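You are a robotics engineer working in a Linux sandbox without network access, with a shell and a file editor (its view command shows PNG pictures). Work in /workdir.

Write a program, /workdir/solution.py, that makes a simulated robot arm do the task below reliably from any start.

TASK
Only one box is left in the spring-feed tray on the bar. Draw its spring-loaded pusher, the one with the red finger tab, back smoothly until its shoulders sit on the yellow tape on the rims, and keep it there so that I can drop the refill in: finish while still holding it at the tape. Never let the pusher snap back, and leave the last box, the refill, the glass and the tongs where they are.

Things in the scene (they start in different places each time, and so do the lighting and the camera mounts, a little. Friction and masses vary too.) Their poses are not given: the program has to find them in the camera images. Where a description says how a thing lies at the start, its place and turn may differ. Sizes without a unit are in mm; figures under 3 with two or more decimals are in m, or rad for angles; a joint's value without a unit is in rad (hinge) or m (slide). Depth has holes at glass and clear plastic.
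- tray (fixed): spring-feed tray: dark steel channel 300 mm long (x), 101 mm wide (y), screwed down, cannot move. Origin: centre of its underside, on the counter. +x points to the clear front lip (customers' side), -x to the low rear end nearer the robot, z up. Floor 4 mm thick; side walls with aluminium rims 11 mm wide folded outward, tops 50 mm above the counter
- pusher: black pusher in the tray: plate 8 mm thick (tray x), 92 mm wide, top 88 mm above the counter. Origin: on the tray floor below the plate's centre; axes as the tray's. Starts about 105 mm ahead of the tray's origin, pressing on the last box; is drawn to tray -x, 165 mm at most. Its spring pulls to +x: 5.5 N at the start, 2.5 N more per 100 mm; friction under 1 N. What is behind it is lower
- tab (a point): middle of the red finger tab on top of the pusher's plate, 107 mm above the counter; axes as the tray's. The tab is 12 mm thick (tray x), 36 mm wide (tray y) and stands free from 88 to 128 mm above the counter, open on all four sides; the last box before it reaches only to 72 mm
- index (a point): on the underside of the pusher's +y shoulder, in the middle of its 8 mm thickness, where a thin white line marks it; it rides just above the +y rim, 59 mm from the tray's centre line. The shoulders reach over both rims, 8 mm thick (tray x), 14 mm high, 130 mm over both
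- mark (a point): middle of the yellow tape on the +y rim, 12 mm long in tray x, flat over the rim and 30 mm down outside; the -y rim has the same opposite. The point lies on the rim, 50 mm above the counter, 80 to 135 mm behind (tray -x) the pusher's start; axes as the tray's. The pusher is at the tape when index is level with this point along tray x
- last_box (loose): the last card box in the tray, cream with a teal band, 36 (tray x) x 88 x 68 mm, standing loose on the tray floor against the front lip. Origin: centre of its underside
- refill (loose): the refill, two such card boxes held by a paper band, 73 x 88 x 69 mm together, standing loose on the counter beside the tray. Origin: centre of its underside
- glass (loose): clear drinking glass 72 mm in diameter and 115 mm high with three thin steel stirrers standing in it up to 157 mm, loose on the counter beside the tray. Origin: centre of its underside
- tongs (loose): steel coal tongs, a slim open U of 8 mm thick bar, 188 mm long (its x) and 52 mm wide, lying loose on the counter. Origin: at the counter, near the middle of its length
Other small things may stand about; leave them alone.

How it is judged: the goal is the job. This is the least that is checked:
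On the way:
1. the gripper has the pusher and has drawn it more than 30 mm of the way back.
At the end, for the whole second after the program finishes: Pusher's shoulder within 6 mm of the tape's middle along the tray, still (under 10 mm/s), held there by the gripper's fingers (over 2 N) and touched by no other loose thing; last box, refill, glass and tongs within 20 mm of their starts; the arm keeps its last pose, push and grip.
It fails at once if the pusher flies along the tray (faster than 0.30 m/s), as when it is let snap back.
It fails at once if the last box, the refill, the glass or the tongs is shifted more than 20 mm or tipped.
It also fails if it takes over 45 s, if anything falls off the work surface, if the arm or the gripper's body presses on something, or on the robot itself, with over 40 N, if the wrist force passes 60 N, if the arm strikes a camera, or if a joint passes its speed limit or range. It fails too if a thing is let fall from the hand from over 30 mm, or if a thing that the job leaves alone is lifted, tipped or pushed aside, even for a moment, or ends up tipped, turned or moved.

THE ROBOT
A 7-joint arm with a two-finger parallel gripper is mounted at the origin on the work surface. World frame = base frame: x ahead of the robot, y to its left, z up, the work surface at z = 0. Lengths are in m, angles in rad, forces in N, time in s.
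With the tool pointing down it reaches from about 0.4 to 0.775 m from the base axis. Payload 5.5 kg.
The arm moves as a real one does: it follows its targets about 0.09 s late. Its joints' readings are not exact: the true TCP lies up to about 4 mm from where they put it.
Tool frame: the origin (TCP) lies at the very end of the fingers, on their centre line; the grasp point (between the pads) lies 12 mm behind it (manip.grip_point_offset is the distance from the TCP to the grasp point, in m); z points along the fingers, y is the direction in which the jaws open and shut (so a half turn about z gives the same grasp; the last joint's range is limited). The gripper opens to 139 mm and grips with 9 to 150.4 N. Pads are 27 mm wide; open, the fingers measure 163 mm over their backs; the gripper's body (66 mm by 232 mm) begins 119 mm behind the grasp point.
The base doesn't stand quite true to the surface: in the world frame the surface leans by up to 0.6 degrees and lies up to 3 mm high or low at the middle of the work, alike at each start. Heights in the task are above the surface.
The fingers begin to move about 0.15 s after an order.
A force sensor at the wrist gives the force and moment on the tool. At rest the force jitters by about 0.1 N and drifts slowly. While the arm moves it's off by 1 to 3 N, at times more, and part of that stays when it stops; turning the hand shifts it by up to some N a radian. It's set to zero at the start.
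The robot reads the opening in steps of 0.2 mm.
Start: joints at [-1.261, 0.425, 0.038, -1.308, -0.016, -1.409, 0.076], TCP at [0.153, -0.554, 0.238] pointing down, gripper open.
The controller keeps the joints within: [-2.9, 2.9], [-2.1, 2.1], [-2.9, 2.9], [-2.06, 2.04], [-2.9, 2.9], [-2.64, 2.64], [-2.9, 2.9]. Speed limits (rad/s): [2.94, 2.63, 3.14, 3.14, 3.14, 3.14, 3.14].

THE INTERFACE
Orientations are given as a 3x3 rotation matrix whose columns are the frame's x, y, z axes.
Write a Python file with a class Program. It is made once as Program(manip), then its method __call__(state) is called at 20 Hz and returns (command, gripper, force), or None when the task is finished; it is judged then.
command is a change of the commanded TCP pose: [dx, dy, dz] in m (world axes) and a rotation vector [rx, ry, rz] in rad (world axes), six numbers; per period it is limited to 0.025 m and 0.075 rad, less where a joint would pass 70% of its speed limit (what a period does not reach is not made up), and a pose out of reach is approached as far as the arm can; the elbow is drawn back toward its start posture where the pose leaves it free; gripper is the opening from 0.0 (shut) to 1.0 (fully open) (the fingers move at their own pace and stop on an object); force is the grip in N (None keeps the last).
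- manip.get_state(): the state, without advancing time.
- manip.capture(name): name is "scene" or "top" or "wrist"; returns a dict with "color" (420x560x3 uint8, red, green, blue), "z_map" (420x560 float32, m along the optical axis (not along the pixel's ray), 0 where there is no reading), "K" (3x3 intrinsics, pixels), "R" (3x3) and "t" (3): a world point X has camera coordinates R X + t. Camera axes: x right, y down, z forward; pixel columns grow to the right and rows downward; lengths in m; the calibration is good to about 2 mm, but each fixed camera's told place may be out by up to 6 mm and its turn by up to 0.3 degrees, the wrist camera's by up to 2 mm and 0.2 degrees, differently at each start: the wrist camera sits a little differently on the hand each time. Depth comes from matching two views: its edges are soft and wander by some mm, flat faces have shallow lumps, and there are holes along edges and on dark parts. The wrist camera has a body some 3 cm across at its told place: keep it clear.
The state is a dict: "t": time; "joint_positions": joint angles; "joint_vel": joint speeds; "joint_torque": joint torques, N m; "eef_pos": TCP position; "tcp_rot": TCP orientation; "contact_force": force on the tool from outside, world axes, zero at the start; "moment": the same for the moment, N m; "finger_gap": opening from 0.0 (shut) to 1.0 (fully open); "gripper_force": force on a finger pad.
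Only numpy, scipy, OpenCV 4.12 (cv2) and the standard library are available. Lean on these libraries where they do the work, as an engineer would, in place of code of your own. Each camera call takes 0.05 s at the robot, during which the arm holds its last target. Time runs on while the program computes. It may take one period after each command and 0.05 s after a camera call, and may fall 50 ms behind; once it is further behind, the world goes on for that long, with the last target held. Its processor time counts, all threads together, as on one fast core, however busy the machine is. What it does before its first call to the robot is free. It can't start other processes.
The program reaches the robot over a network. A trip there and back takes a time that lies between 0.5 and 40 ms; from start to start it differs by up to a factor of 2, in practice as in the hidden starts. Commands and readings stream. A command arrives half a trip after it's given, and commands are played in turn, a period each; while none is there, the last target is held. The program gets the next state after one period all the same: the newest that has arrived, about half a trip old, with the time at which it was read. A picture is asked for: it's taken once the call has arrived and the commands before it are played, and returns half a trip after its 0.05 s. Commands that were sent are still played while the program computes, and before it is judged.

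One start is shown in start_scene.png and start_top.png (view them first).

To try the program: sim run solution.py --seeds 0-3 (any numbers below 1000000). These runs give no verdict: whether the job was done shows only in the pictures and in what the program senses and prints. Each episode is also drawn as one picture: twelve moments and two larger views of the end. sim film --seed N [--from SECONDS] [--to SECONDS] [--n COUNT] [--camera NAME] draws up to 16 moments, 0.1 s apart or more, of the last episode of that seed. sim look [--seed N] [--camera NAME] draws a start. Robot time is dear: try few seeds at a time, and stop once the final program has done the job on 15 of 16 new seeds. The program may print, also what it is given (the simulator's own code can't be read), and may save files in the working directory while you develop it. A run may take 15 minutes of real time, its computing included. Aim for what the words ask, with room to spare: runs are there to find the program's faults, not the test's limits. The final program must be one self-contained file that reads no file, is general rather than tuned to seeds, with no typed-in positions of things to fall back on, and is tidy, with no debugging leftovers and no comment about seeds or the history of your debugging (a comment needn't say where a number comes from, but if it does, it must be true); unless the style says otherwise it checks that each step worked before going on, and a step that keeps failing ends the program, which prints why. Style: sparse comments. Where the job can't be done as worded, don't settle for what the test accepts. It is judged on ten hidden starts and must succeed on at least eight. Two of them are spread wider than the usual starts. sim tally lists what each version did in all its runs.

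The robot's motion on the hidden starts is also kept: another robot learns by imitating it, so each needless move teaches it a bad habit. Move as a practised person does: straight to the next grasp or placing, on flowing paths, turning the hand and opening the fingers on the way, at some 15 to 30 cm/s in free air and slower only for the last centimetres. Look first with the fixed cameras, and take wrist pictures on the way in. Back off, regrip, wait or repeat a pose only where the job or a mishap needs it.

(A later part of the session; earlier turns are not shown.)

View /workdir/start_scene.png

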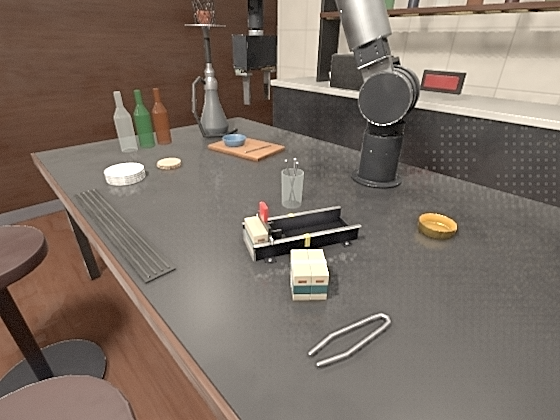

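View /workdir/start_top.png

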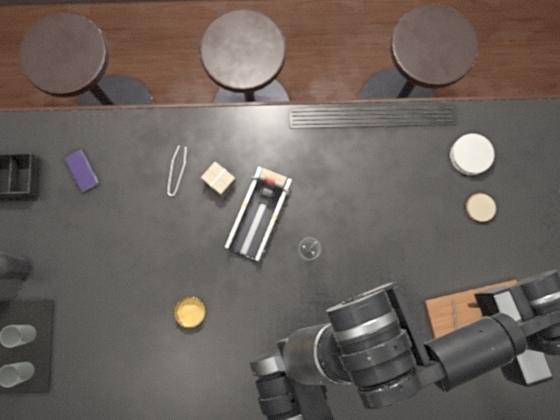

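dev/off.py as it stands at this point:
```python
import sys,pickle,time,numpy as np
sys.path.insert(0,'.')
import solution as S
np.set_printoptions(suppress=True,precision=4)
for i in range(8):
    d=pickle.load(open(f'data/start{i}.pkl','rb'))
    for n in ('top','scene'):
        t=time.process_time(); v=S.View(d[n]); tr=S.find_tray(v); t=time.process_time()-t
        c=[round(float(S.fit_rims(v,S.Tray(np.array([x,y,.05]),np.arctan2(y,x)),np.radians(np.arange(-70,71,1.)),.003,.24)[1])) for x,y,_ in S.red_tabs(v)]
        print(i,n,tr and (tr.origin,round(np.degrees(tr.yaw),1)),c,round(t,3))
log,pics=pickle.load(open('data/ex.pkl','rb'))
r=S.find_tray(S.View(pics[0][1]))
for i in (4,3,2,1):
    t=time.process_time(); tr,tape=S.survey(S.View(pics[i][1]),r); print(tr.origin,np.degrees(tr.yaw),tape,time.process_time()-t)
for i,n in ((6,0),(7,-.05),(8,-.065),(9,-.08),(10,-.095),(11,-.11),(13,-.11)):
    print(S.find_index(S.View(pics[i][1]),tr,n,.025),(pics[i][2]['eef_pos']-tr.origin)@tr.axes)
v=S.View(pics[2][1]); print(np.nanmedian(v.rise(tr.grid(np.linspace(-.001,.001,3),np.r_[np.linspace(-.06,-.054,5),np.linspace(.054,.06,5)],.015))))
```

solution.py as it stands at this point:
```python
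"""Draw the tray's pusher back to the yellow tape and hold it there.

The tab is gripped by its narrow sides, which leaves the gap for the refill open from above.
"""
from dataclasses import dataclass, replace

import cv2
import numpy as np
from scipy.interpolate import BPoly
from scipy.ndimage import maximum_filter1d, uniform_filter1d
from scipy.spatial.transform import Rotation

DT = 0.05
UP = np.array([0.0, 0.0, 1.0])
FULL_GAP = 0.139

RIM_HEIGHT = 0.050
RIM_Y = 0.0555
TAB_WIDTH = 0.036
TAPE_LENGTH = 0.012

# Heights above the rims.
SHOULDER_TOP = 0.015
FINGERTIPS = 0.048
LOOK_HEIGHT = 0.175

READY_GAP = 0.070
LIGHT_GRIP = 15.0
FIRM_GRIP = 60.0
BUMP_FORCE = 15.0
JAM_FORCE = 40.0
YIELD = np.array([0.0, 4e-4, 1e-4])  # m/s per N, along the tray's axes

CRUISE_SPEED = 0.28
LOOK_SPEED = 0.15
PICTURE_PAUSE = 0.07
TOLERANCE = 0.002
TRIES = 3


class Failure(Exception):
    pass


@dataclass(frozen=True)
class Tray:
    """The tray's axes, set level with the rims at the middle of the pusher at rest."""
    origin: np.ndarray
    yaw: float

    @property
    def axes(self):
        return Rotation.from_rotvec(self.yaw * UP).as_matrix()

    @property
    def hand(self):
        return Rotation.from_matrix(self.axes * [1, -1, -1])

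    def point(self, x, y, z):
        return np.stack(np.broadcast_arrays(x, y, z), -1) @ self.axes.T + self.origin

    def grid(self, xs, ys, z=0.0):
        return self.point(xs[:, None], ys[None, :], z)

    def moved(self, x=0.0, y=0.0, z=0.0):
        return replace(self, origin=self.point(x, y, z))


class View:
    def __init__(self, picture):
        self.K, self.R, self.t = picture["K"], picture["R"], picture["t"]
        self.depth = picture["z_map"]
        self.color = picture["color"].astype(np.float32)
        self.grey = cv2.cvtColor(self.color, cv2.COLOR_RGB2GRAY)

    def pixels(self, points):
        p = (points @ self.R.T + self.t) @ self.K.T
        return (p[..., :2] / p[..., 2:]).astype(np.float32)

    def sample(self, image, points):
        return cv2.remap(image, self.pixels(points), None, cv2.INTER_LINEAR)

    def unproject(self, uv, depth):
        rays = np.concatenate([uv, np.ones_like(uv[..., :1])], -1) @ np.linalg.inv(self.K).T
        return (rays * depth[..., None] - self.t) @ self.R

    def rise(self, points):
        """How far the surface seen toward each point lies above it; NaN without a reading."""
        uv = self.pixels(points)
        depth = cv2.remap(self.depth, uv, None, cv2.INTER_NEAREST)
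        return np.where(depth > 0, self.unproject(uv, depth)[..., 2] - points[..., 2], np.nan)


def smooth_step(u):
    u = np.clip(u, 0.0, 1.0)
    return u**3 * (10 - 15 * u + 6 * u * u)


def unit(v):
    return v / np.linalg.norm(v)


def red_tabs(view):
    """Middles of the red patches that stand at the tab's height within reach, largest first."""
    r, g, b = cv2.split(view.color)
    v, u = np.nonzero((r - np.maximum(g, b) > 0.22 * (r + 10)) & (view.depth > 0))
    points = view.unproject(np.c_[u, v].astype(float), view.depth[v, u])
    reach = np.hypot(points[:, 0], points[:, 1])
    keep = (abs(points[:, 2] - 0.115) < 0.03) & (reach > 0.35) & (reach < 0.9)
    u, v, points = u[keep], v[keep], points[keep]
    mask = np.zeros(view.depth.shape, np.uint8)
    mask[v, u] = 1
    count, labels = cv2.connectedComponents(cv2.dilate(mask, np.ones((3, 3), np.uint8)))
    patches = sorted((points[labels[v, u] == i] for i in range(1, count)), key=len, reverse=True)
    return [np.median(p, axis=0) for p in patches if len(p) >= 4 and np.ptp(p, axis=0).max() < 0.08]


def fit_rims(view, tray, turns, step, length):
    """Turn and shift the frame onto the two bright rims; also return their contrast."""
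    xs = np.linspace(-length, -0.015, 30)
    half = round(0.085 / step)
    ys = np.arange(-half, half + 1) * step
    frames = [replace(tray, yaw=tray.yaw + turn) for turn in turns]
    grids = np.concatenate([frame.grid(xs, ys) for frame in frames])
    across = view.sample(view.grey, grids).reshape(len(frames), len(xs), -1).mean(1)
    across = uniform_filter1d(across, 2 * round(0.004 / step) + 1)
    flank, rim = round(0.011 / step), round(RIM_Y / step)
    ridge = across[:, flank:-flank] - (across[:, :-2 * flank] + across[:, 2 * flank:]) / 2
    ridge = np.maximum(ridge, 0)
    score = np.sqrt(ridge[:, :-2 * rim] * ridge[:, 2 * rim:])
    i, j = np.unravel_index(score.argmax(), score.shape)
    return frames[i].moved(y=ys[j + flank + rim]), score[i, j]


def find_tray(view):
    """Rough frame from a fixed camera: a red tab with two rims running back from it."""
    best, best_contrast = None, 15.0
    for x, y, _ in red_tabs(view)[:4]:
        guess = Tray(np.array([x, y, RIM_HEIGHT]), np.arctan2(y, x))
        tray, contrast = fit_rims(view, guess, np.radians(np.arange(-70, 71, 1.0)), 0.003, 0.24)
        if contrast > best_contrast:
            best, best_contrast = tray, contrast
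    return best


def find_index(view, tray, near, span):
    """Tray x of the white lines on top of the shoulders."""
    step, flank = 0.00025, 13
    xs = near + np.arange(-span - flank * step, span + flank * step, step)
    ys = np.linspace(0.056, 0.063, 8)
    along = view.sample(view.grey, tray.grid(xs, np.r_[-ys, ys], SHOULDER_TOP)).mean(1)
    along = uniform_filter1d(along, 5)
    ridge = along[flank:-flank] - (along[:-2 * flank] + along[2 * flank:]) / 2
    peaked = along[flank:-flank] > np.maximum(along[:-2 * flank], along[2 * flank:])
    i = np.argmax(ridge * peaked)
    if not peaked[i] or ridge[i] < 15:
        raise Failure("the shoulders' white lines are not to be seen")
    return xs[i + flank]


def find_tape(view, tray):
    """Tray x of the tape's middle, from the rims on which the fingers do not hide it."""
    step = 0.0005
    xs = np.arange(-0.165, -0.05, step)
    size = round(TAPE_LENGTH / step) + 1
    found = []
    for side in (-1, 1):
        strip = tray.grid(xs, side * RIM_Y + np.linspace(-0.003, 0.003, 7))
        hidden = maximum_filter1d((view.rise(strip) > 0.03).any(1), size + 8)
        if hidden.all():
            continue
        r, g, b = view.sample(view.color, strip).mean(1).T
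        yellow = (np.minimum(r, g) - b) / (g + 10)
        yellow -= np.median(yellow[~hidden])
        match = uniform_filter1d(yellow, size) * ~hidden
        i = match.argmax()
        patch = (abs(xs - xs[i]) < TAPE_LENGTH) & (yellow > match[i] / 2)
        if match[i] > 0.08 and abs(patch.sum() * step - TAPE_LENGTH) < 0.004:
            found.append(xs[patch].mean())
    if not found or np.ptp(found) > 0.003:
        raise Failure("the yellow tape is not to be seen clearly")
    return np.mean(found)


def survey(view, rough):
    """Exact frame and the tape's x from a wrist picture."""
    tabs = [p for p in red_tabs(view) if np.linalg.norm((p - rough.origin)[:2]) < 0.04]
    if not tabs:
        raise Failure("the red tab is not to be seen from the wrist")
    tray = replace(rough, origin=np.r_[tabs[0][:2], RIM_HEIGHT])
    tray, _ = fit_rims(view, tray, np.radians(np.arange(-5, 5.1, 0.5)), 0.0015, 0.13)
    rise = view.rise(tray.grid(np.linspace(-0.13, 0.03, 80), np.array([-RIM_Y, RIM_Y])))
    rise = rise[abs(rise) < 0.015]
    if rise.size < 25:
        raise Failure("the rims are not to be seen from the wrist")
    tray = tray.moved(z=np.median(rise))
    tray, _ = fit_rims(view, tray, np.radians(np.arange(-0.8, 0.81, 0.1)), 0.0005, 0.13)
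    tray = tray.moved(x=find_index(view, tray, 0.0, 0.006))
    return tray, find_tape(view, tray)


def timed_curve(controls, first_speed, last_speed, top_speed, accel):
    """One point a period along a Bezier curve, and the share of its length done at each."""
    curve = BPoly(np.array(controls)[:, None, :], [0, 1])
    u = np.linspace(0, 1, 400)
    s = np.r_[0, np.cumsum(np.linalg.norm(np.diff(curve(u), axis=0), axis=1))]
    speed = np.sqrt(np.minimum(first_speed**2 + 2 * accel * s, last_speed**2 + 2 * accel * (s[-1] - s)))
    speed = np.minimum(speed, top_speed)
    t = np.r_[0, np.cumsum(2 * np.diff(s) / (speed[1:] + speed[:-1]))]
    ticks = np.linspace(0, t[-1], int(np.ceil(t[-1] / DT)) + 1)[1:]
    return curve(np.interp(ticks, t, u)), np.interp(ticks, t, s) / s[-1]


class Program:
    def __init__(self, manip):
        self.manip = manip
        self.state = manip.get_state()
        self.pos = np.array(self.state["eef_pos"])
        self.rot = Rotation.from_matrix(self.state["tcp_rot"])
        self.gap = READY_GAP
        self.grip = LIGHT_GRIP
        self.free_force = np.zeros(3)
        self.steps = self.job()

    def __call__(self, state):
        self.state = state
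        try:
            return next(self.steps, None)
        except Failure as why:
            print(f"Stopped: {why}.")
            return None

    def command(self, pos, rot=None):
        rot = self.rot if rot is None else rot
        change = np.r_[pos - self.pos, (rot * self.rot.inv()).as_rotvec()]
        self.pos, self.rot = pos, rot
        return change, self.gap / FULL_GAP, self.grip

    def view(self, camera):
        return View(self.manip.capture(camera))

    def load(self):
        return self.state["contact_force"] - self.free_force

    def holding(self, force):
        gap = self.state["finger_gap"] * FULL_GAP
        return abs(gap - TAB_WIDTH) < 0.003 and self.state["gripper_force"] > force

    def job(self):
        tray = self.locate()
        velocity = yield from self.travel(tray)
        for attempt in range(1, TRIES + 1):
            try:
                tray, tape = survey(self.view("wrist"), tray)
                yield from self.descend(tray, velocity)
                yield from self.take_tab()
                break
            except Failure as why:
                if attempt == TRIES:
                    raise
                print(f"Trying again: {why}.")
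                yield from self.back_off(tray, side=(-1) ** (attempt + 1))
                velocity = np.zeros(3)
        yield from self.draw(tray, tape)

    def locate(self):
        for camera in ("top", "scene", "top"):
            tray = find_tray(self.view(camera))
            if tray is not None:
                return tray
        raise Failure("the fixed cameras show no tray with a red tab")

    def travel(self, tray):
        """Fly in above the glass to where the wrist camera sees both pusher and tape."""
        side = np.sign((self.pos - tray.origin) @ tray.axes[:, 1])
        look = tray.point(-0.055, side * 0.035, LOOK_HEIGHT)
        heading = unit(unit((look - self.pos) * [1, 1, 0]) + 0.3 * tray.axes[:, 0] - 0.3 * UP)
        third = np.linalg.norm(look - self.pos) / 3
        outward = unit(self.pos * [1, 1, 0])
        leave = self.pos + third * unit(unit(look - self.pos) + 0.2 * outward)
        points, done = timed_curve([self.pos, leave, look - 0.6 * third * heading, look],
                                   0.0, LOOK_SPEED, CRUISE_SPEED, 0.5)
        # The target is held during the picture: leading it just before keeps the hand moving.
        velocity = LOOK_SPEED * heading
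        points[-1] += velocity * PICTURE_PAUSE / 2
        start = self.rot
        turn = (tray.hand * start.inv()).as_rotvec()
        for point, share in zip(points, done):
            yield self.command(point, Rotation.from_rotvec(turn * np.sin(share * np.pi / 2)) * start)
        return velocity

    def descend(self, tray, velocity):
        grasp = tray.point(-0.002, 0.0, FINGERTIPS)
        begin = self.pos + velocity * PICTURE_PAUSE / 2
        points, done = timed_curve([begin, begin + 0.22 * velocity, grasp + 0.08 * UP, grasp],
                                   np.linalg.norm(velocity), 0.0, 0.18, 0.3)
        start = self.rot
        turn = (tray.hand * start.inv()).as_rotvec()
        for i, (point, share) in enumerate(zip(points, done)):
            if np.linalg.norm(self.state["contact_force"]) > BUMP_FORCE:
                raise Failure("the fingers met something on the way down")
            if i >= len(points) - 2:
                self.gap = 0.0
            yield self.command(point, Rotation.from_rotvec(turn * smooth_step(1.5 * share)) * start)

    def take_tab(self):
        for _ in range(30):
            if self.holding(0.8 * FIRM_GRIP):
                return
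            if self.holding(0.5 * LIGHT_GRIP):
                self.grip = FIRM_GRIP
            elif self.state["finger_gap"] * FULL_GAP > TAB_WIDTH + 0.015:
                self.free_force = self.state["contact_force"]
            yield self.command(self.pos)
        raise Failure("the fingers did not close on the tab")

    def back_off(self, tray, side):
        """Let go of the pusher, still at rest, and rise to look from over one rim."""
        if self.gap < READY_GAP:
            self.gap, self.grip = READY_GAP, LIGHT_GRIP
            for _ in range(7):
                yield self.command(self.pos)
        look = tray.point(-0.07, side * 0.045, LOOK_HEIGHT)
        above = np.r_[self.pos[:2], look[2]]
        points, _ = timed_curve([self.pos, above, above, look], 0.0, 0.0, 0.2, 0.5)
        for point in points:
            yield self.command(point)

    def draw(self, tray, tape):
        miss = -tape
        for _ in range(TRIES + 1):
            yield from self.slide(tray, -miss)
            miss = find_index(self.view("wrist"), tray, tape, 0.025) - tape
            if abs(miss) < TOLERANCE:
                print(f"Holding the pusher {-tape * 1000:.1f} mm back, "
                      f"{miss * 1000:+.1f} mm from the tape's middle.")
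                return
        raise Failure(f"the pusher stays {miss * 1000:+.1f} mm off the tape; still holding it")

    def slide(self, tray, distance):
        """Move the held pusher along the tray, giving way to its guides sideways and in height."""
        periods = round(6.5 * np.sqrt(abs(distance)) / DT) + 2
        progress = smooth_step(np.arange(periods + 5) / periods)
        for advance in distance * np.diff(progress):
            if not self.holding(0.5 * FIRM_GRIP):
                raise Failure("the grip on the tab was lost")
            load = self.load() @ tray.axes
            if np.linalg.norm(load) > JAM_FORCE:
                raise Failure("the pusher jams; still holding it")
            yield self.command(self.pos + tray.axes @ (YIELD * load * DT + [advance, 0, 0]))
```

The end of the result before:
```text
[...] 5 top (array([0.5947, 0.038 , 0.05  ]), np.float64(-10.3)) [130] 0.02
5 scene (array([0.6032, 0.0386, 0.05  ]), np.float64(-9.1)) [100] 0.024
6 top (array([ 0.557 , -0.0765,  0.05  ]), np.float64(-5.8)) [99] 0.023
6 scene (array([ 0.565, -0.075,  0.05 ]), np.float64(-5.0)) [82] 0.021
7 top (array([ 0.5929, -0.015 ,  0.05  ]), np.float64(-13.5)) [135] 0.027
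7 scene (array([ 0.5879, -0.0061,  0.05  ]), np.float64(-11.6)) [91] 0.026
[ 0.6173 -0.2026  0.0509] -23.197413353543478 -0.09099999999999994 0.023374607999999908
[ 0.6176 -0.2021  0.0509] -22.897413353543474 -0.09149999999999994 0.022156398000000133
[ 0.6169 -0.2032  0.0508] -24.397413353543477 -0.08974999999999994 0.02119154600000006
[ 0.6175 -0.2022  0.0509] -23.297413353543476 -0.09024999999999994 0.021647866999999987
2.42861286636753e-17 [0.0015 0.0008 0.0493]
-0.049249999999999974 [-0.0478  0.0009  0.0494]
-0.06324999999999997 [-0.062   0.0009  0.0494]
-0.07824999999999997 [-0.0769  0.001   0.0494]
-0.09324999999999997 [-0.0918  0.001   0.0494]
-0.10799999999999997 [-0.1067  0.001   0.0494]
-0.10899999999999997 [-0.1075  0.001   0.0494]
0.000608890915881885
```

```bash
cd /workdir; python3 - <<'E'
s=open('solution.py').read()
a=s.index("def find_index"); b=s.index("def find_tape")
s=s[:a]+'''def find_index(view, tray, near, span):
    """Tray x of the white lines on top of the -y and the +y shoulder."""
    step, flank = 0.00025, 13
    xs = near + np.arange(-span - flank * step, span + flank * step, step)
    found = []
    for side in (-1, 1):
        strip = tray.grid(xs, side * INDEX_Y + np.linspace(-0.004, 0.004, 9), SHOULDER_TOP)
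        along = gaussian_filter1d(view.sample(view.grey, strip).mean(1), 3)
        middle, ahead, behind = along[flank:-flank], along[2 * flank:], along[:-2 * flank]
        ridge = np.sqrt(np.maximum(middle - ahead, 0) * np.maximum(middle - behind, 0))
        i = ridge.argmax()
        if ridge[i] < 12:
            raise Failure("the shoulders' white lines are not to be seen")
        crest = (ridge > 0.7 * ridge[i]) & (abs(np.arange(ridge.size) - i) < flank)
        found.append(np.average(xs[flank:-flank], weights=ridge * crest))
    if np.ptp(found) > 0.005:
        raise Failure("the shoulders' white lines do not line up")
    return np.array(found)


'''+s[b:]
s=s.replace('''    tray, _ = fit_rims(view, tray, np.radians(np.arange(-0.8, 0.81, 0.1)), 0.0005, 0.13)
    tray = tray.moved(x=find_index(view, tray, 0.0, 0.006))
''','''    right, left = find_index(view, tray, 0.0, 0.007)
    tray = replace(tray.moved(x=(right + left) / 2), yaw=tray.yaw + (right - left) / (2 * INDEX_Y))
    tray, _ = fit_rims(view, tray, [0.0], 0.0005, 0.06)
''')
s=s.replace("RIM_Y = 0.0555\n","RIM_Y = 0.0555\nRIM_WIDTH = 0.011\nINDEX_Y = 0.059\n")
s=s.replace("2 * round(0.004 / step) + 1)","2 * int(RIM_WIDTH / 2.05 / step) + 1)").replace("round(0.011 / step)","round(RIM_WIDTH / step)")
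s=s.replace("import maximum_filter1d","import gaussian_filter1d, maximum_filter1d")
s=s.replace("tape, 0.025) - tape","tape, 0.025).mean() - tape").replace("SHOULDER_TOP = 0.015","SHOULDER_TOP = 0.0155")
open('solution.py','w').write(s)
E
python3 dev/off.py | tail -12
cat > dev/mk.sh <<'E'
cat solution.py > dev/logged.py
cat >> dev/logged.py <<'F'

import pickle, os
_P=Program
class Program(_P):
    def __init__(s,m):
        super().__init__(m); s.log=[]; s.pics=[]
    def view(s,c):
        p=s.manip.capture(c); s.pics.append((c,p,s.state)); return View(p)
    def __call__(s,st):
        c=super().__call__(st); s.log.append((s.pos.copy(),s.gap,s.grip,st))
        if c is None:
            s.view('scene')
            i=0
            while os.path.exists(f'/workdir/data/run{i}.pkl'): i+=1
            print('run',i); pickle.dump((s.log,s.pics),open(f'/workdir/data/run{i}.pkl','wb'))
        return c
F
E
cat > dev/show.py <<'E'
import pickle,sys,numpy as np
np.set_printoptions(suppress=True,precision=1,linewidth=160,floatmode='fixed')
log,pics=pickle.load(open(f'data/run{sys.argv[1]}.pkl','rb'))
R=log[-1][3]['tcp_rot']*[1,-1,-1]; g=[l for l in log if l[2]>20][0][3]['eef_pos']; prev=log[0][3]
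for p,gap,grip,st in log[1:]:
    v=np.linalg.norm(st['eef_pos']-prev['eef_pos'])/(st['t']-prev['t']+1e-9); prev=st
    print(f"{st['t']:.2f}",(p-g)@R*1000,(st['eef_pos']-g)@R*1000,f'v={v:.3f}',st['contact_force']@R,round(st['finger_gap']*139,1),round(st['gripper_force']))
E
sh dev/mk.sh
```

```text
[ 0.6172 -0.2025  0.0509] -23.547826489074115 -0.09049999999999994 0.01240903900000001
[ 0.6172 -0.2024  0.0509] -23.511021242068995 -0.09074999999999994 0.009984396000000118
[ 0.6173 -0.2023  0.0508] -23.493406838127015 -0.09049999999999994 0.010397892999999936
[ 0.6176 -0.2022  0.0509] -23.350606637765498 -0.09037499999999994 0.010187007999999942
[-0.0003  0.0001] [0.0014 0.0008 0.0493]
[-0.0496 -0.0491] [-0.048   0.0009  0.0494]
[-0.0636 -0.0632] [-0.0621  0.0009  0.0494]
[-0.0785 -0.0781] [-0.077   0.0009  0.0494]
[-0.0934 -0.0931] [-0.0919  0.0009  0.0494]
[-0.1084 -0.108 ] [-0.1068  0.0009  0.0494]
[-0.1091 -0.1089] [-0.1076  0.0009  0.0494]
0.0004882576964039542
```

```bash
cd /workdir; sim run dev/logged.py --seeds 1-2; python3 dev/show.py 0; python3 dev/show.py 1 | tail -65
```

```text
seed 1: ran (9.57 s)
  peaks (forces smoothed over 0.04 s; joint_speed as a share of its limit): {'wrist_N': 14.83, 'joint_speed': 0.16}
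  printed:
    Holding the pusher 118.2 mm back, +0.9 mm from the tape's middle.
    run 1
seed 2: ran (7.4 s)
  peaks (forces smoothed over 0.04 s; joint_speed as a share of its limit): {'wrist_N': 17.18, 'joint_speed': 0.16}
  printed:
    Holding the pusher 102.4 mm back, +1.9 mm from the tape's middle.
    run 0
seed 1 drawn, picture: /workdir/pics/film_11_1.png
seed 2 drawn, picture: /workdir/pics/film_11_2.png
2 run
0.11 [-216.8 -461.4  140.7] [-218.1 -463.5  140.7] v=0.000 [-0.0 -0.2  0.0] 139.1 0
0.16 [-215.2 -458.7  140.6] [-218.1 -463.5  140.8] v=0.002 [-0.4 -0.5  0.3] 139.1 0
0.21 [-212.9 -455.0  140.4] [-218.1 -462.8  140.8] v=0.014 [-1.1 -0.6  0.3] 139.1 0
0.26 [-210.1 -450.1  140.3] [-217.4 -461.2  140.5] v=0.036 [-0.6 -1.5  0.0] 134.2 0
0.31 [-206.7 -444.2  140.1] [-215.8 -458.4  140.2] v=0.065 [-1.3 -1.5 -0.8] 123.0 0
0.36 [-202.8 -437.1  140.0] [-213.2 -454.3  139.9] v=0.097 [-1.5 -2.0 -0.6] 109.5 0
0.41 [-198.5 -428.8  139.8] [-210.0 -448.9  139.8] v=0.126 [-1.7 -0.9 -1.9] 95.4 0
0.46 [-193.7 -419.3  139.7] [-206.1 -442.4  139.8] v=0.151 [-0.1 -1.6 -1.3] 81.0 0
0.51 [-188.6 -408.6  139.6] [-201.8 -434.7  139.8] v=0.176 [ 0.5 -2.1 -0.5] 73.9 0
0.56 [-183.2 -396.7  139.6] [-197.1 -425.9  139.8] v=0.200 [-0.1  0.5  0.6] 71.4 0
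0.61 [-177.6 -383.8  139.6] [-192.1 -416.0  139.8] v=0.223 [-1.3 -1.2 -0.7] 70.4 0
0.66 [-172.3 -370.9  139.6] [-186.8 -404.8  139.9] v=0.247 [-0.9  0.6  0.2] 70.2 0
0.71 [-167.1 -357.9  139.7] [-181.2 -392.6  139.9] v=0.268 [0.6 0.1 1.8] 70.0 0
0.76 [-162.1 -344.9  139.8] [-175.6 -379.7  140.1] v=0.283 [ 0.9 -0.8 -0.8] 70.0 0
0.81 [-157.3 -331.7  139.9] [-170.1 -366.5  140.4] v=0.286 [0.7 0.1 2.7] 70.0 0
0.86 [-152.6 -318.6  140.0] [-164.8 -353.3  140.8] v=0.284 [2.1 0.2 0.2] 70.0 0
0.91 [-148.0 -305.3  140.2] [-159.8 -340.1  141.1] v=0.282 [ 2.2 -0.8  0.3] 70.0 0
0.96 [-143.5 -292.1  140.3] [-155.0 -327.0  141.3] v=0.280 [-0.1 -0.0  2.1] 70.0 0
1.01 [-139.2 -278.8  140.5] [-150.4 -313.8  141.4] v=0.280 [-0.2  0.5  1.3] 70.0 0
1.06 [-134.9 -265.5  140.6] [-145.9 -300.6  141.6] v=0.279 [-0.3 -1.1  0.5] 70.0 0
1.11 [-130.6 -252.1  140.7] [-141.5 -287.3  141.7] v=0.280 [0.4 0.1 1.7] 70.0 0
1.16 [-126.4 -238.8  140.7] [-137.2 -274.0  141.8] v=0.279 [-0.6 -1.3  0.7] 70.0 0
1.21 [-122.3 -225.4  140.8] [-132.9 -260.7  142.0] v=0.280 [-1.4 -1.8  0.2] 70.0 0
1.26 [-118.2 -212.1  140.8] [-128.8 -247.3  142.1] v=0.280 [-0.4 -1.9 -0.8] 70.0 0
1.31 [-114.1 -198.7  140.7] [-124.6 -234.0  142.2] v=0.280 [ 0.7 -1.6 -0.9] 70.0 0
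1.36 [-109.9 -185.3  140.6] [-120.5 -220.7  142.3] v=0.279 [-0.9 -0.9 -2.4] 70.0 0
1.41 [-105.8 -172.0  140.4] [-116.5 -207.3  142.3] v=0.280 [ 1.4 -1.7 -2.0] 70.0 0
1.46 [-101.6 -158.6  140.2] [-112.4 -193.9  142.2] v=0.280 [ 0.4  1.1 -2.4] 70.0 0
1.51 [ -97.3 -145.3  139.8] [-108.2 -180.5  142.1] v=0.280 [ 0.6  0.3 -1.4] 70.0 0
1.56 [ -92.9 -132.0  139.3] [-104.1 -167.2  141.9] v=0.279 [-0.7  1.5 -0.7] 70.0 0
1.61 [ -88.4 -118.8  138.7] [ -99.9 -153.9  141.7] v=0.279 [0.4 0.4 0.2] 70.0 0
1.66 [ -83.8 -105.6  137.9] [ -95.6 -140.6  141.3] v=0.280 [-0.8 -0.6 -0.5] 70.0 0
1.71 [-78.9 -92.6 136.9] [ -91.3 -127.3  140.9] v=0.280 [ 1.3  0.0 -1.4] 70.0 0
1.76 [-73.7 -79.7 135.6] [ -86.7 -114.1  140.5] v=0.279 [ 1.4 -1.2 -0.4] 70.0 0
1.81 [-68.6 -67.7 134.2] [ -82.2 -101.0  140.0] v=0.278 [ 0.5  1.2 -0.9] 70.0 0
1.86 [-63.5 -57.1 132.5] [-77.7 -87.9 139.0] v=0.277 [-0.2 -0.1 -0.6] 70.0 0
1.91 [-58.7 -47.8 130.7] [-72.7 -75.2 137.9] v=0.274 [-1.1 -0.3  2.0] 70.0 0
1.96 [-54.0 -39.9 128.9] [-67.6 -63.3 136.4] v=0.260 [-1.0  0.7  0.8] 70.0 0
2.01 [-46.7 -29.2 125.6] [-62.6 -52.7 134.6] v=0.237 [-2.2  1.6 -0.9] 70.0 0
2.06 [-39.3 -19.5 121.8] [-57.8 -43.6 132.7] v=0.210 [ 0.3 -0.3 -1.0] 70.0 0
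2.17 [-34.1 -14.4 117.8] [-47.4 -26.2 127.0] v=0.180 [-0.1  3.7 -1.2] 70.0 0
2.23 [-28.8 -10.3 112.3] [-44.3 -23.1 125.1] v=0.095 [-2.7 -0.5 -0.2] 70.0 0
2.27 [-23.9  -7.3 105.9] [-38.4 -18.8 122.9] v=0.152 [ 0.4 -0.4  1.8] 70.0 0
2.33 [-19.4  -5.2  98.7] [-32.1 -13.7 118.8] v=0.182 [0.3 0.9 1.1] 70.0 0
2.38 [-15.6  -3.7  91.1] [-26.5  -8.9 112.6] v=0.193 [-0.4  1.2  1.4] 70.0 0
2.42 [-12.2  -2.7  83.1] [-21.8  -5.6 104.9] v=0.192 [-0.5  2.4  1.5] 70.0 0
2.48 [-9.4 -2.0 75.0] [-17.8  -3.7  96.5] v=0.189 [-0.7  0.3 -0.3] 70.0 0
2.52 [-7.0 -1.6 66.6] [-13.9  -2.8  88.3] v=0.184 [ 0.6 -0.3  0.8] 70.0 0
2.58 [-5.0 -1.3 58.2] [-10.7  -2.3  79.9] v=0.179 [0.3 0.4 1.4] 70.0 0
2.62 [-3.3 -1.2 49.8] [-8.0 -1.9 71.5] v=0.175 [ 0.3 -0.2  0.2] 70.0 0
2.67 [-2.1 -1.1 41.8] [-5.8 -1.6 63.3] v=0.172 [-0.7  0.2 -0.5] 70.0 0
2.73 [-1.2 -1.1 34.6] [-3.9 -1.5 54.9] v=0.171 [ 0.7  1.5 -1.1] 70.0 0
2.77 [-0.6 -1.1 28.0] [-2.5 -1.4 46.7] v=0.166 [-0.2  1.5 -1.5] 70.0 0
2.83 [-0.2 -1.1 22.0] [-1.5 -1.4 38.9] v=0.158 [-1.2 -0.6 -1.8] 70.0 0
2.88 [ 0.1 -1.1 16.8] [-0.8 -1.4 31.6] v=0.146 [-0.5  0.4 -0.9] 70.0 0
2.92 [ 0.3 -1.1 12.3] [-0.4 -1.5 25.1] v=0.130 [-0.7  1.0 -1.0] 70.0 0
2.98 [ 0.4 -1.1  8.5] [-0.1 -1.7 19.5] v=0.114 [ 0.4 -0.2 -0.3] 70.0 0
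3.02 [ 0.4 -1.1  5.3] [ 0.1 -1.9 14.7] v=0.096 [ 0.3 -0.2 -0.7] 70.0 0
3.08 [ 0.4 -1.1  2.9] [ 0.4 -2.0 10.7] v=0.080 [-0.1 -0.1 -0.7] 70.0 0
3.12 [ 0.5 -1.1  1.1] [ 0.5 -1.9  7.4] v=0.066 [ 0.1  0.0 -0.4] 70.0 0
3.17 [ 0.4 -1.1  0.2] [ 0.6 -1.8  4.7] v=0.054 [ 0.2 -0.2 -0.3] 70.0 0
3.23 [ 0.4 -1.1 -0.3] [ 0.6 -1.7  2.6] v=0.041 [ 0.3 -0.4 -0.5] 70.0 0
3.27 [ 0.4 -1.1 -0.3] [ 0.6 -1.6  1.2] v=0.028 [-0.1  0.1 -0.8] 70.0 0
3.33 [ 0.4 -1.1 -0.3] [ 0.6 -1.6  0.4] v=0.017 [ 0.5 -0.2  0.1] 70.0 0
3.38 [ 0.4 -1.1 -0.3] [ 0.2 -1.5 -0.1] v=0.012 [ 0.1 -0.1  0.2] 65.2 0
3.42 [ 0.4 -1.1 -0.3] [-0.2 -1.5 -0.2] v=0.008 [-0.1  0.0 -0.2] 54.0 0
3.48 [ 0.4 -1.1 -0.3] [-0.1 -1.6 -0.0] v=0.004 [-0.2  0.0  0.0] 40.6 0
3.52 [ 0.4 -1.1 -0.3] [0.0 0.0 0.0] v=0.031 [-2.9 -2.0 -2.2] 36.0 14
3.58 [ 0.4 -1.0 -0.3] [ 0.0 -0.1 -0.0] v=0.002 [-2.1  6.3 -1.0] 35.8 60
3.62 [ 0.4 -0.8 -0.2] [ 0.0 -0.1 -0.0] v=0.001 [-5.5  5.8  4.1] 35.8 60
3.67 [ 0.2 -0.7 -0.2] [ 0.0 -0.1 -0.0] v=0.000 [-6.4  5.6  5.5] 35.8 60
3.73 [-0.2 -0.6 -0.2] [ 0.0 -0.1 -0.0] v=0.001 [-4.8  5.1  3.0] 35.8 60
3.77 [-0.8 -0.5 -0.2] [-0.0 -0.1 -0.0] v=0.000 [-1.2  4.6 -1.0] 35.8 60
3.83 [-1.6 -0.5 -0.2] [-0.0 -0.1 -0.0] v=0.001 [ 1.7  3.9 -4.4] 35.8 60
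3.88 [-2.8 -0.4 -0.2] [-0.1 -0.1 -0.0] v=0.001 [ 3.2  4.0 -6.5] 35.8 60
3.92 [-4.2 -0.3 -0.3] [-0.1 -0.1  0.0] v=0.001 [ 5.1  3.8 -9.5] 35.8 60
3.98 [-5.8 -0.2 -0.3] [-0.1 -0.1 -0.0] v=0.001 [6.4 4.6 3.2] 35.8 60
4.03 [-7.8 -0.1 -0.2] [-0.6 -0.1 -0.1] v=0.009 [7.2 4.3 6.6] 35.8 60
4.08 [-10.2  -0.0  -0.2] [-1.7 -0.0 -0.1] v=0.023 [7.6 4.0 7.0] 35.8 60
4.12 [-12.8   0.0  -0.1] [-3.5 -0.0 -0.0] v=0.035 [6.4 3.2 5.9] 35.8 60
4.17 [-15.6   0.1  -0.1] [-5.7 -0.1 -0.0] v=0.044 [5.5 3.0 4.4] 35.8 60
4.22 [-18.8   0.1  -0.0] [-8.1 -0.1 -0.0] v=0.049 [6.7 3.2 3.2] 35.8 60
4.28 [-22.2   0.2  -0.0] [-10.9  -0.0   0.0] v=0.055 [7.1 3.0 2.9] 35.8 60
4.33 [-25.8   0.3   0.0] [-13.9  -0.1   0.0] v=0.060 [7.6 2.4 2.0] 35.8 60
4.38 [-29.7   0.3   0.0] [-17.1  -0.1   0.0] v=0.065 [6.2 1.7 1.5] 35.8 60
4.42 [-33.7   0.3   0.1] [-20.6  -0.1   0.1] v=0.069 [6.4 1.6 0.7] 35.8 60
4.47 [-37.8   0.4   0.1] [-24.3  -0.1   0.1] v=0.074 [6.1 2.0 1.0] 35.8 60
4.53 [-42.1   0.4   0.1] [-28.2  -0.1   0.1] v=0.078 [6.1 1.2 0.3] 35.8 60
4.58 [-46.4   0.4   0.1] [-32.2  -0.1   0.2] v=0.081 [ 7.3  1.7 -1.0] 35.8 60
4.62 [-50.7   0.4   0.1] [-36.4  -0.1   0.2] v=0.084 [ 7.4  0.2 -1.3] 35.8 60
4.67 [-55.1   0.4   0.2] [-40.7  -0.1   0.2] v=0.086 [ 7.4  0.8 -1.6] 35.8 60
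4.72 [-59.4   0.4   0.2] [-45.0  -0.2   0.3] v=0.086 [ 8.1  0.6 -2.6] 35.8 60
4.78 [-63.7   0.5   0.2] [-49.4  -0.2   0.3] v=0.088 [ 8.5  0.7 -4.2] 35.8 60
4.83 [-67.8   0.5   0.2] [-53.8  -0.2   0.3] v=0.087 [ 7.7  1.1 -4.5] 35.8 60
4.88 [-71.8   0.5   0.2] [-58.1  -0.2   0.3] v=0.086 [ 8.4  0.0 -4.4] 35.8 60
4.92 [-75.6   0.5   0.2] [-62.3  -0.2   0.4] v=0.084 [ 7.2 -0.8 -5.6] 35.8 60
4.97 [-79.3   0.5   0.1] [-66.4  -0.3   0.4] v=0.082 [ 7.4 -0.8 -6.6] 35.8 60
5.03 [-82.7   0.4   0.1] [-70.3  -0.3   0.4] v=0.079 [ 7.8 -0.6 -6.3] 35.8 60
5.08 [-85.8   0.4   0.1] [-74.1  -0.3   0.4] v=0.075 [ 8.1 -0.3 -6.6] 35.8 60
5.12 [-88.7   0.4   0.1] [-77.6  -0.3   0.5] v=0.071 [ 8.3 -1.2 -6.4] 35.8 60
5.17 [-91.3   0.4   0.1] [-81.0  -0.3   0.5] v=0.066 [ 8.0 -0.8 -6.5] 35.8 60
5.22 [-93.6   0.4   0.1] [-84.0  -0.3   0.5] v=0.061 [ 8.2 -0.4 -6.5] 35.8 60
5.28 [-95.6   0.4   0.0] [-86.8  -0.3   0.5] v=0.056 [ 8.4 -0.2 -5.6] 35.8 60
5.33 [-97.3   0.4   0.0] [-89.3  -0.3   0.5] v=0.050 [ 8.4 -0.1 -6.0] 35.8 60
5.38 [-98.7   0.4  -0.0] [-91.4  -0.4   0.6] v=0.044 [ 7.7  0.0 -5.9] 35.8 60
5.42 [-99.8   0.4  -0.0] [-93.3  -0.3   0.6] v=0.038 [ 7.8 -0.1 -5.1] 35.8 60
5.47 [-100.7    0.4   -0.0] [-94.9  -0.4   0.6] v=0.031 [ 8.4 -0.7 -5.0] 35.8 60
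5.53 [-101.3    0.3   -0.1] [-96.2  -0.4   0.6] v=0.025 [ 7.5 -0.8 -4.4] 35.8 60
5.58 [-101.6    0.3   -0.1] [-97.2  -0.4   0.6] v=0.020 [ 7.8 -0.2 -3.7] 35.8 60
5.62 [-101.8    0.3   -0.1] [-97.9  -0.4   0.6] v=0.014 [ 8.3 -0.3 -3.3] 35.8 60
5.67 [-101.9    0.3   -0.1] [-98.4  -0.4   0.6] v=0.010 [ 8.5 -0.3 -2.9] 35.8 60
5.72 [-101.9    0.3   -0.1] [-98.7  -0.3   0.6] v=0.006 [ 8.7 -0.3 -2.7] 35.8 60
5.78 [-101.9    0.3   -0.1] [-98.9  -0.4   0.6] v=0.004 [ 8.7 -0.9 -7.6] 35.8 60
5.83 [-101.9    0.3   -0.2] [-99.1  -0.4   0.6] v=0.005 [  8.6  -1.0 -12.1] 35.8 60
5.88 [-101.9    0.3   -0.3] [-99.4  -0.4   0.7] v=0.005 [  8.6  -1.4 -16.1] 35.8 60
5.92 [-101.9    0.2   -0.3] [-99.6  -0.4   0.6] v=0.004 [  8.2  -0.9 -12.3] 35.8 60
5.97 [-101.9    0.2   -0.3] [-99.8  -0.4   0.6] v=0.004 [ 8.1  0.5 -3.4] 35.8 60
4.88 [ 0.5  0.9 -0.4] [-0.0 -0.0 -0.0] v=0.001 [-1.0 -0.4 -1.0] 35.8 60
4.92 [ 0.5  0.8 -0.4] [ 0.0 -0.0 -0.0] v=0.001 [-4.2 -0.8  2.8] 35.8 60
4.97 [ 0.3  0.8 -0.4] [ 0.0 -0.0 -0.1] v=0.001 [-5.6 -0.9  4.3] 35.8 60
5.03 [-0.1  0.8 -0.4] [ 0.0 -0.0 -0.1] v=0.000 [-4.3 -0.8  3.4] 35.8 60
5.08 [-0.6  0.7 -0.4] [ 0.0 -0.0 -0.0] v=0.001 [ 0.2 -1.1 -0.5] 35.8 60
5.12 [-1.5  0.7 -0.4] [-0.0 -0.0 -0.1] v=0.001 [ 1.2 -1.7 -0.2] 35.8 60
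5.17 [-2.5  0.6 -0.4] [-0.0  0.0 -0.0] v=0.001 [ 2.1 -1.6  2.0] 35.8 60
5.22 [-3.9  0.6 -0.3] [-0.0  0.0 -0.1] v=0.001 [ 3.0 -1.1  6.3] 35.8 60
5.28 [-5.5  0.5 -0.3] [-0.1 -0.0 -0.1] v=0.001 [ 6.1 -0.9 10.8] 35.8 60
5.33 [-7.5  0.5 -0.2] [-0.4  0.0 -0.1] v=0.007 [ 7.3 -1.2  9.1] 35.8 60
5.38 [-9.8  0.5 -0.2] [-1.7  0.0 -0.1] v=0.025 [ 7.1 -1.2  8.4] 35.8 60
5.42 [-12.4   0.4  -0.1] [-3.4  0.0 -0.1] v=0.035 [ 7.1 -1.4  7.1] 35.8 60
5.47 [-15.2   0.4  -0.0] [-5.5  0.0 -0.1] v=0.042 [ 7.2 -1.1  6.9] 35.8 60
5.53 [-18.4   0.3   0.0] [-7.9 -0.0 -0.0] v=0.048 [ 7.8 -1.3  7.0] 35.8 60
5.58 [-21.8   0.3   0.1] [-10.6  -0.0  -0.0] v=0.053 [ 8.2 -1.1  6.0] 35.8 60
5.62 [-25.5   0.3   0.1] [-13.6  -0.0   0.0] v=0.059 [ 7.3 -0.3  5.7] 35.8 60
5.67 [-29.4   0.2   0.2] [-16.8  -0.0   0.1] v=0.064 [ 8.0 -0.8  4.9] 35.8 60
5.72 [-33.5   0.2   0.2] [-20.3  -0.0   0.1] v=0.070 [ 7.6 -0.5  4.1] 35.8 60
5.78 [-37.8   0.2   0.3] [-24.0  -0.0   0.2] v=0.075 [ 7.8 -0.3  3.7] 35.8 60
5.83 [-42.3   0.2   0.3] [-28.0  -0.0   0.2] v=0.079 [ 7.6 -0.5  3.3] 35.8 60
5.88 [-46.9   0.1   0.3] [-32.2  -0.1   0.3] v=0.084 [ 7.8 -0.8  2.8] 35.8 60
5.92 [-51.5   0.1   0.4] [-36.5  -0.1   0.3] v=0.087 [ 7.6 -0.1  1.3] 35.8 60
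5.97 [-56.2   0.1   0.4] [-41.0  -0.1   0.4] v=0.090 [ 6.9 -0.7  1.3] 35.8 60
6.03 [-60.9   0.1   0.5] [-45.6  -0.1   0.4] v=0.091 [ 8.3 -1.0  1.2] 35.8 60
6.08 [-65.6   0.0   0.5] [-50.2  -0.1   0.5] v=0.093 [ 8.3 -1.8  1.5] 35.8 60
6.12 [-70.3  -0.0   0.5] [-54.9  -0.1   0.5] v=0.094 [ 8.7 -0.3 -0.0] 35.8 60
6.17 [-74.8  -0.0   0.6] [-59.6  -0.1   0.6] v=0.095 [ 8.1 -0.7 -0.2] 35.8 60
6.22 [-79.3  -0.1   0.6] [-64.3  -0.1   0.6] v=0.093 [ 8.6  0.3 -0.4] 35.8 60
6.28 [-83.6  -0.1   0.6] [-68.9  -0.1   0.7] v=0.092 [ 8.5 -0.5 -0.8] 35.8 60
6.33 [-87.7  -0.1   0.6] [-73.4  -0.1   0.8] v=0.090 [ 8.0 -0.7 -2.4] 35.8 60
6.38 [-91.6  -0.1   0.6] [-77.8  -0.1   0.8] v=0.088 [ 8.2  0.1 -2.3] 35.8 60
6.42 [-95.3  -0.1   0.6] [-82.0  -0.2   0.9] v=0.085 [ 9.8 -0.3 -1.9] 35.8 60
6.47 [-98.7  -0.2   0.7] [-86.0  -0.2   0.9] v=0.081 [ 9.1 -1.1 -3.2] 35.8 60
6.53 [-101.9   -0.2    0.7] [-89.9  -0.2   0.9] v=0.077 [ 9.0 -1.0 -2.6] 35.8 60
6.58 [-104.8   -0.2    0.7] [-93.5  -0.2   1.0] v=0.072 [ 8.4  0.1 -2.3] 35.8 60
6.62 [-107.3   -0.3    0.7] [-96.8  -0.2   1.0] v=0.066 [ 9.3 -0.5 -3.1] 35.8 60
6.67 [-109.6   -0.3    0.7] [-99.9  -0.2   1.1] v=0.061 [ 8.4 -0.7 -2.7] 35.8 60
6.72 [-111.6   -0.3    0.7] [-102.6   -0.2    1.1] v=0.055 [ 8.5 -1.0 -2.2] 35.8 60
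6.78 [-113.2   -0.3    0.7] [-105.1   -0.2    1.1] v=0.049 [ 8.7  0.1 -3.0] 35.8 60
6.83 [-114.6   -0.4    0.7] [-107.3   -0.2    1.1] v=0.044 [ 9.0  0.1 -3.1] 35.8 60
6.88 [-115.7   -0.4    0.7] [-109.1   -0.2    1.2] v=0.037 [ 9.6 -0.2 -2.3] 35.8 60
6.92 [-116.5   -0.4    0.7] [-110.6   -0.2    1.2] v=0.031 [ 8.8  0.5 -2.1] 35.8 60
6.97 [-117.0   -0.4    0.6] [-111.9   -0.2    1.2] v=0.025 [ 9.0  0.4 -1.5] 35.8 60
7.03 [-117.4   -0.4    0.6] [-112.9   -0.2    1.2] v=0.020 [ 9.1  0.1 -1.1] 35.8 60
7.08 [-117.6   -0.4    0.6] [-113.6   -0.2    1.2] v=0.014 [ 9.3  0.2 -0.5] 35.8 60
7.12 [-117.7   -0.4    0.6] [-114.0   -0.2    1.2] v=0.009 [ 9.3  0.6 -0.1] 35.8 60
7.17 [-117.7   -0.4    0.6] [-114.3   -0.2    1.2] v=0.005 [ 9.3  0.5 -0.4] 35.8 60
7.22 [-117.7   -0.5    0.6] [-114.5   -0.2    1.2] v=0.005 [ 9.3 -0.3 -4.7] 35.8 60
7.28 [-117.7   -0.5    0.6] [-114.8   -0.2    1.2] v=0.005 [ 9.3 -0.8 -8.5] 35.8 60
7.33 [-117.7   -0.5    0.5] [-115.0   -0.2    1.3] v=0.005 [  9.1  -0.9 -11.9] 35.8 60
7.38 [-117.7   -0.6    0.5] [-115.3   -0.2    1.2] v=0.005 [  9.0  -0.6 -11.7] 35.8 60
7.42 [-117.7   -0.6    0.4] [-115.5   -0.2    1.2] v=0.004 [ 9.0  0.2 -4.4] 35.8 60
7.54 [-117.9   -0.6    0.4] [-115.6   -0.2    1.2] v=0.001 [ 8.8  0.1 -3.8] 35.8 60
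7.59 [-118.3   -0.6    0.4] [-115.6   -0.2    1.2] v=0.001 [ 9.1  0.0 -4.9] 35.8 60
7.64 [-118.8   -0.6    0.4] [-115.6   -0.2    1.2] v=0.001 [ 9.3  0.4 -4.1] 35.8 60
7.69 [-119.4   -0.6    0.4] [-115.7   -0.2    1.2] v=0.002 [ 9.2  0.4 -5.2] 35.8 60
7.74 [-120.0   -0.6    0.3] [-115.8   -0.2    1.2] v=0.002 [ 9.5  0.2 -8.2] 35.8 60
7.79 [-120.3   -0.6    0.3] [-116.0   -0.2    1.2] v=0.004 [ 9.1  1.1 -0.0] 35.8 60
7.84 [-120.5   -0.6    0.4] [-116.1   -0.2    1.2] v=0.004 [9.5 2.2 6.8] 35.8 60
7.89 [-120.6   -0.6    0.4] [-116.3   -0.2    1.2] v=0.003 [9.8 1.9 7.3] 35.8 60
7.94 [-120.6   -0.6    0.4] [-116.6   -0.2    1.2] v=0.006 [9.7 1.4 6.0] 35.8 60
7.99 [-120.6   -0.6    0.4] [-116.8   -0.2    1.2] v=0.005 [9.8 1.2 3.7] 35.8 60
8.04 [-120.6   -0.6    0.4] [-117.0   -0.2    1.2] v=0.004 [ 9.4  0.7 -0.5] 35.8 60
8.09 [-120.6   -0.6    0.4] [-117.2   -0.2    1.2] v=0.004 [ 9.5  0.4 -3.9] 35.8 60
8.14 [-120.6   -0.6    0.4] [-117.4   -0.2    1.3] v=0.004 [ 9.6  0.0 -7.3] 35.8 60
```

View /workdir/pics/film_11_1.png

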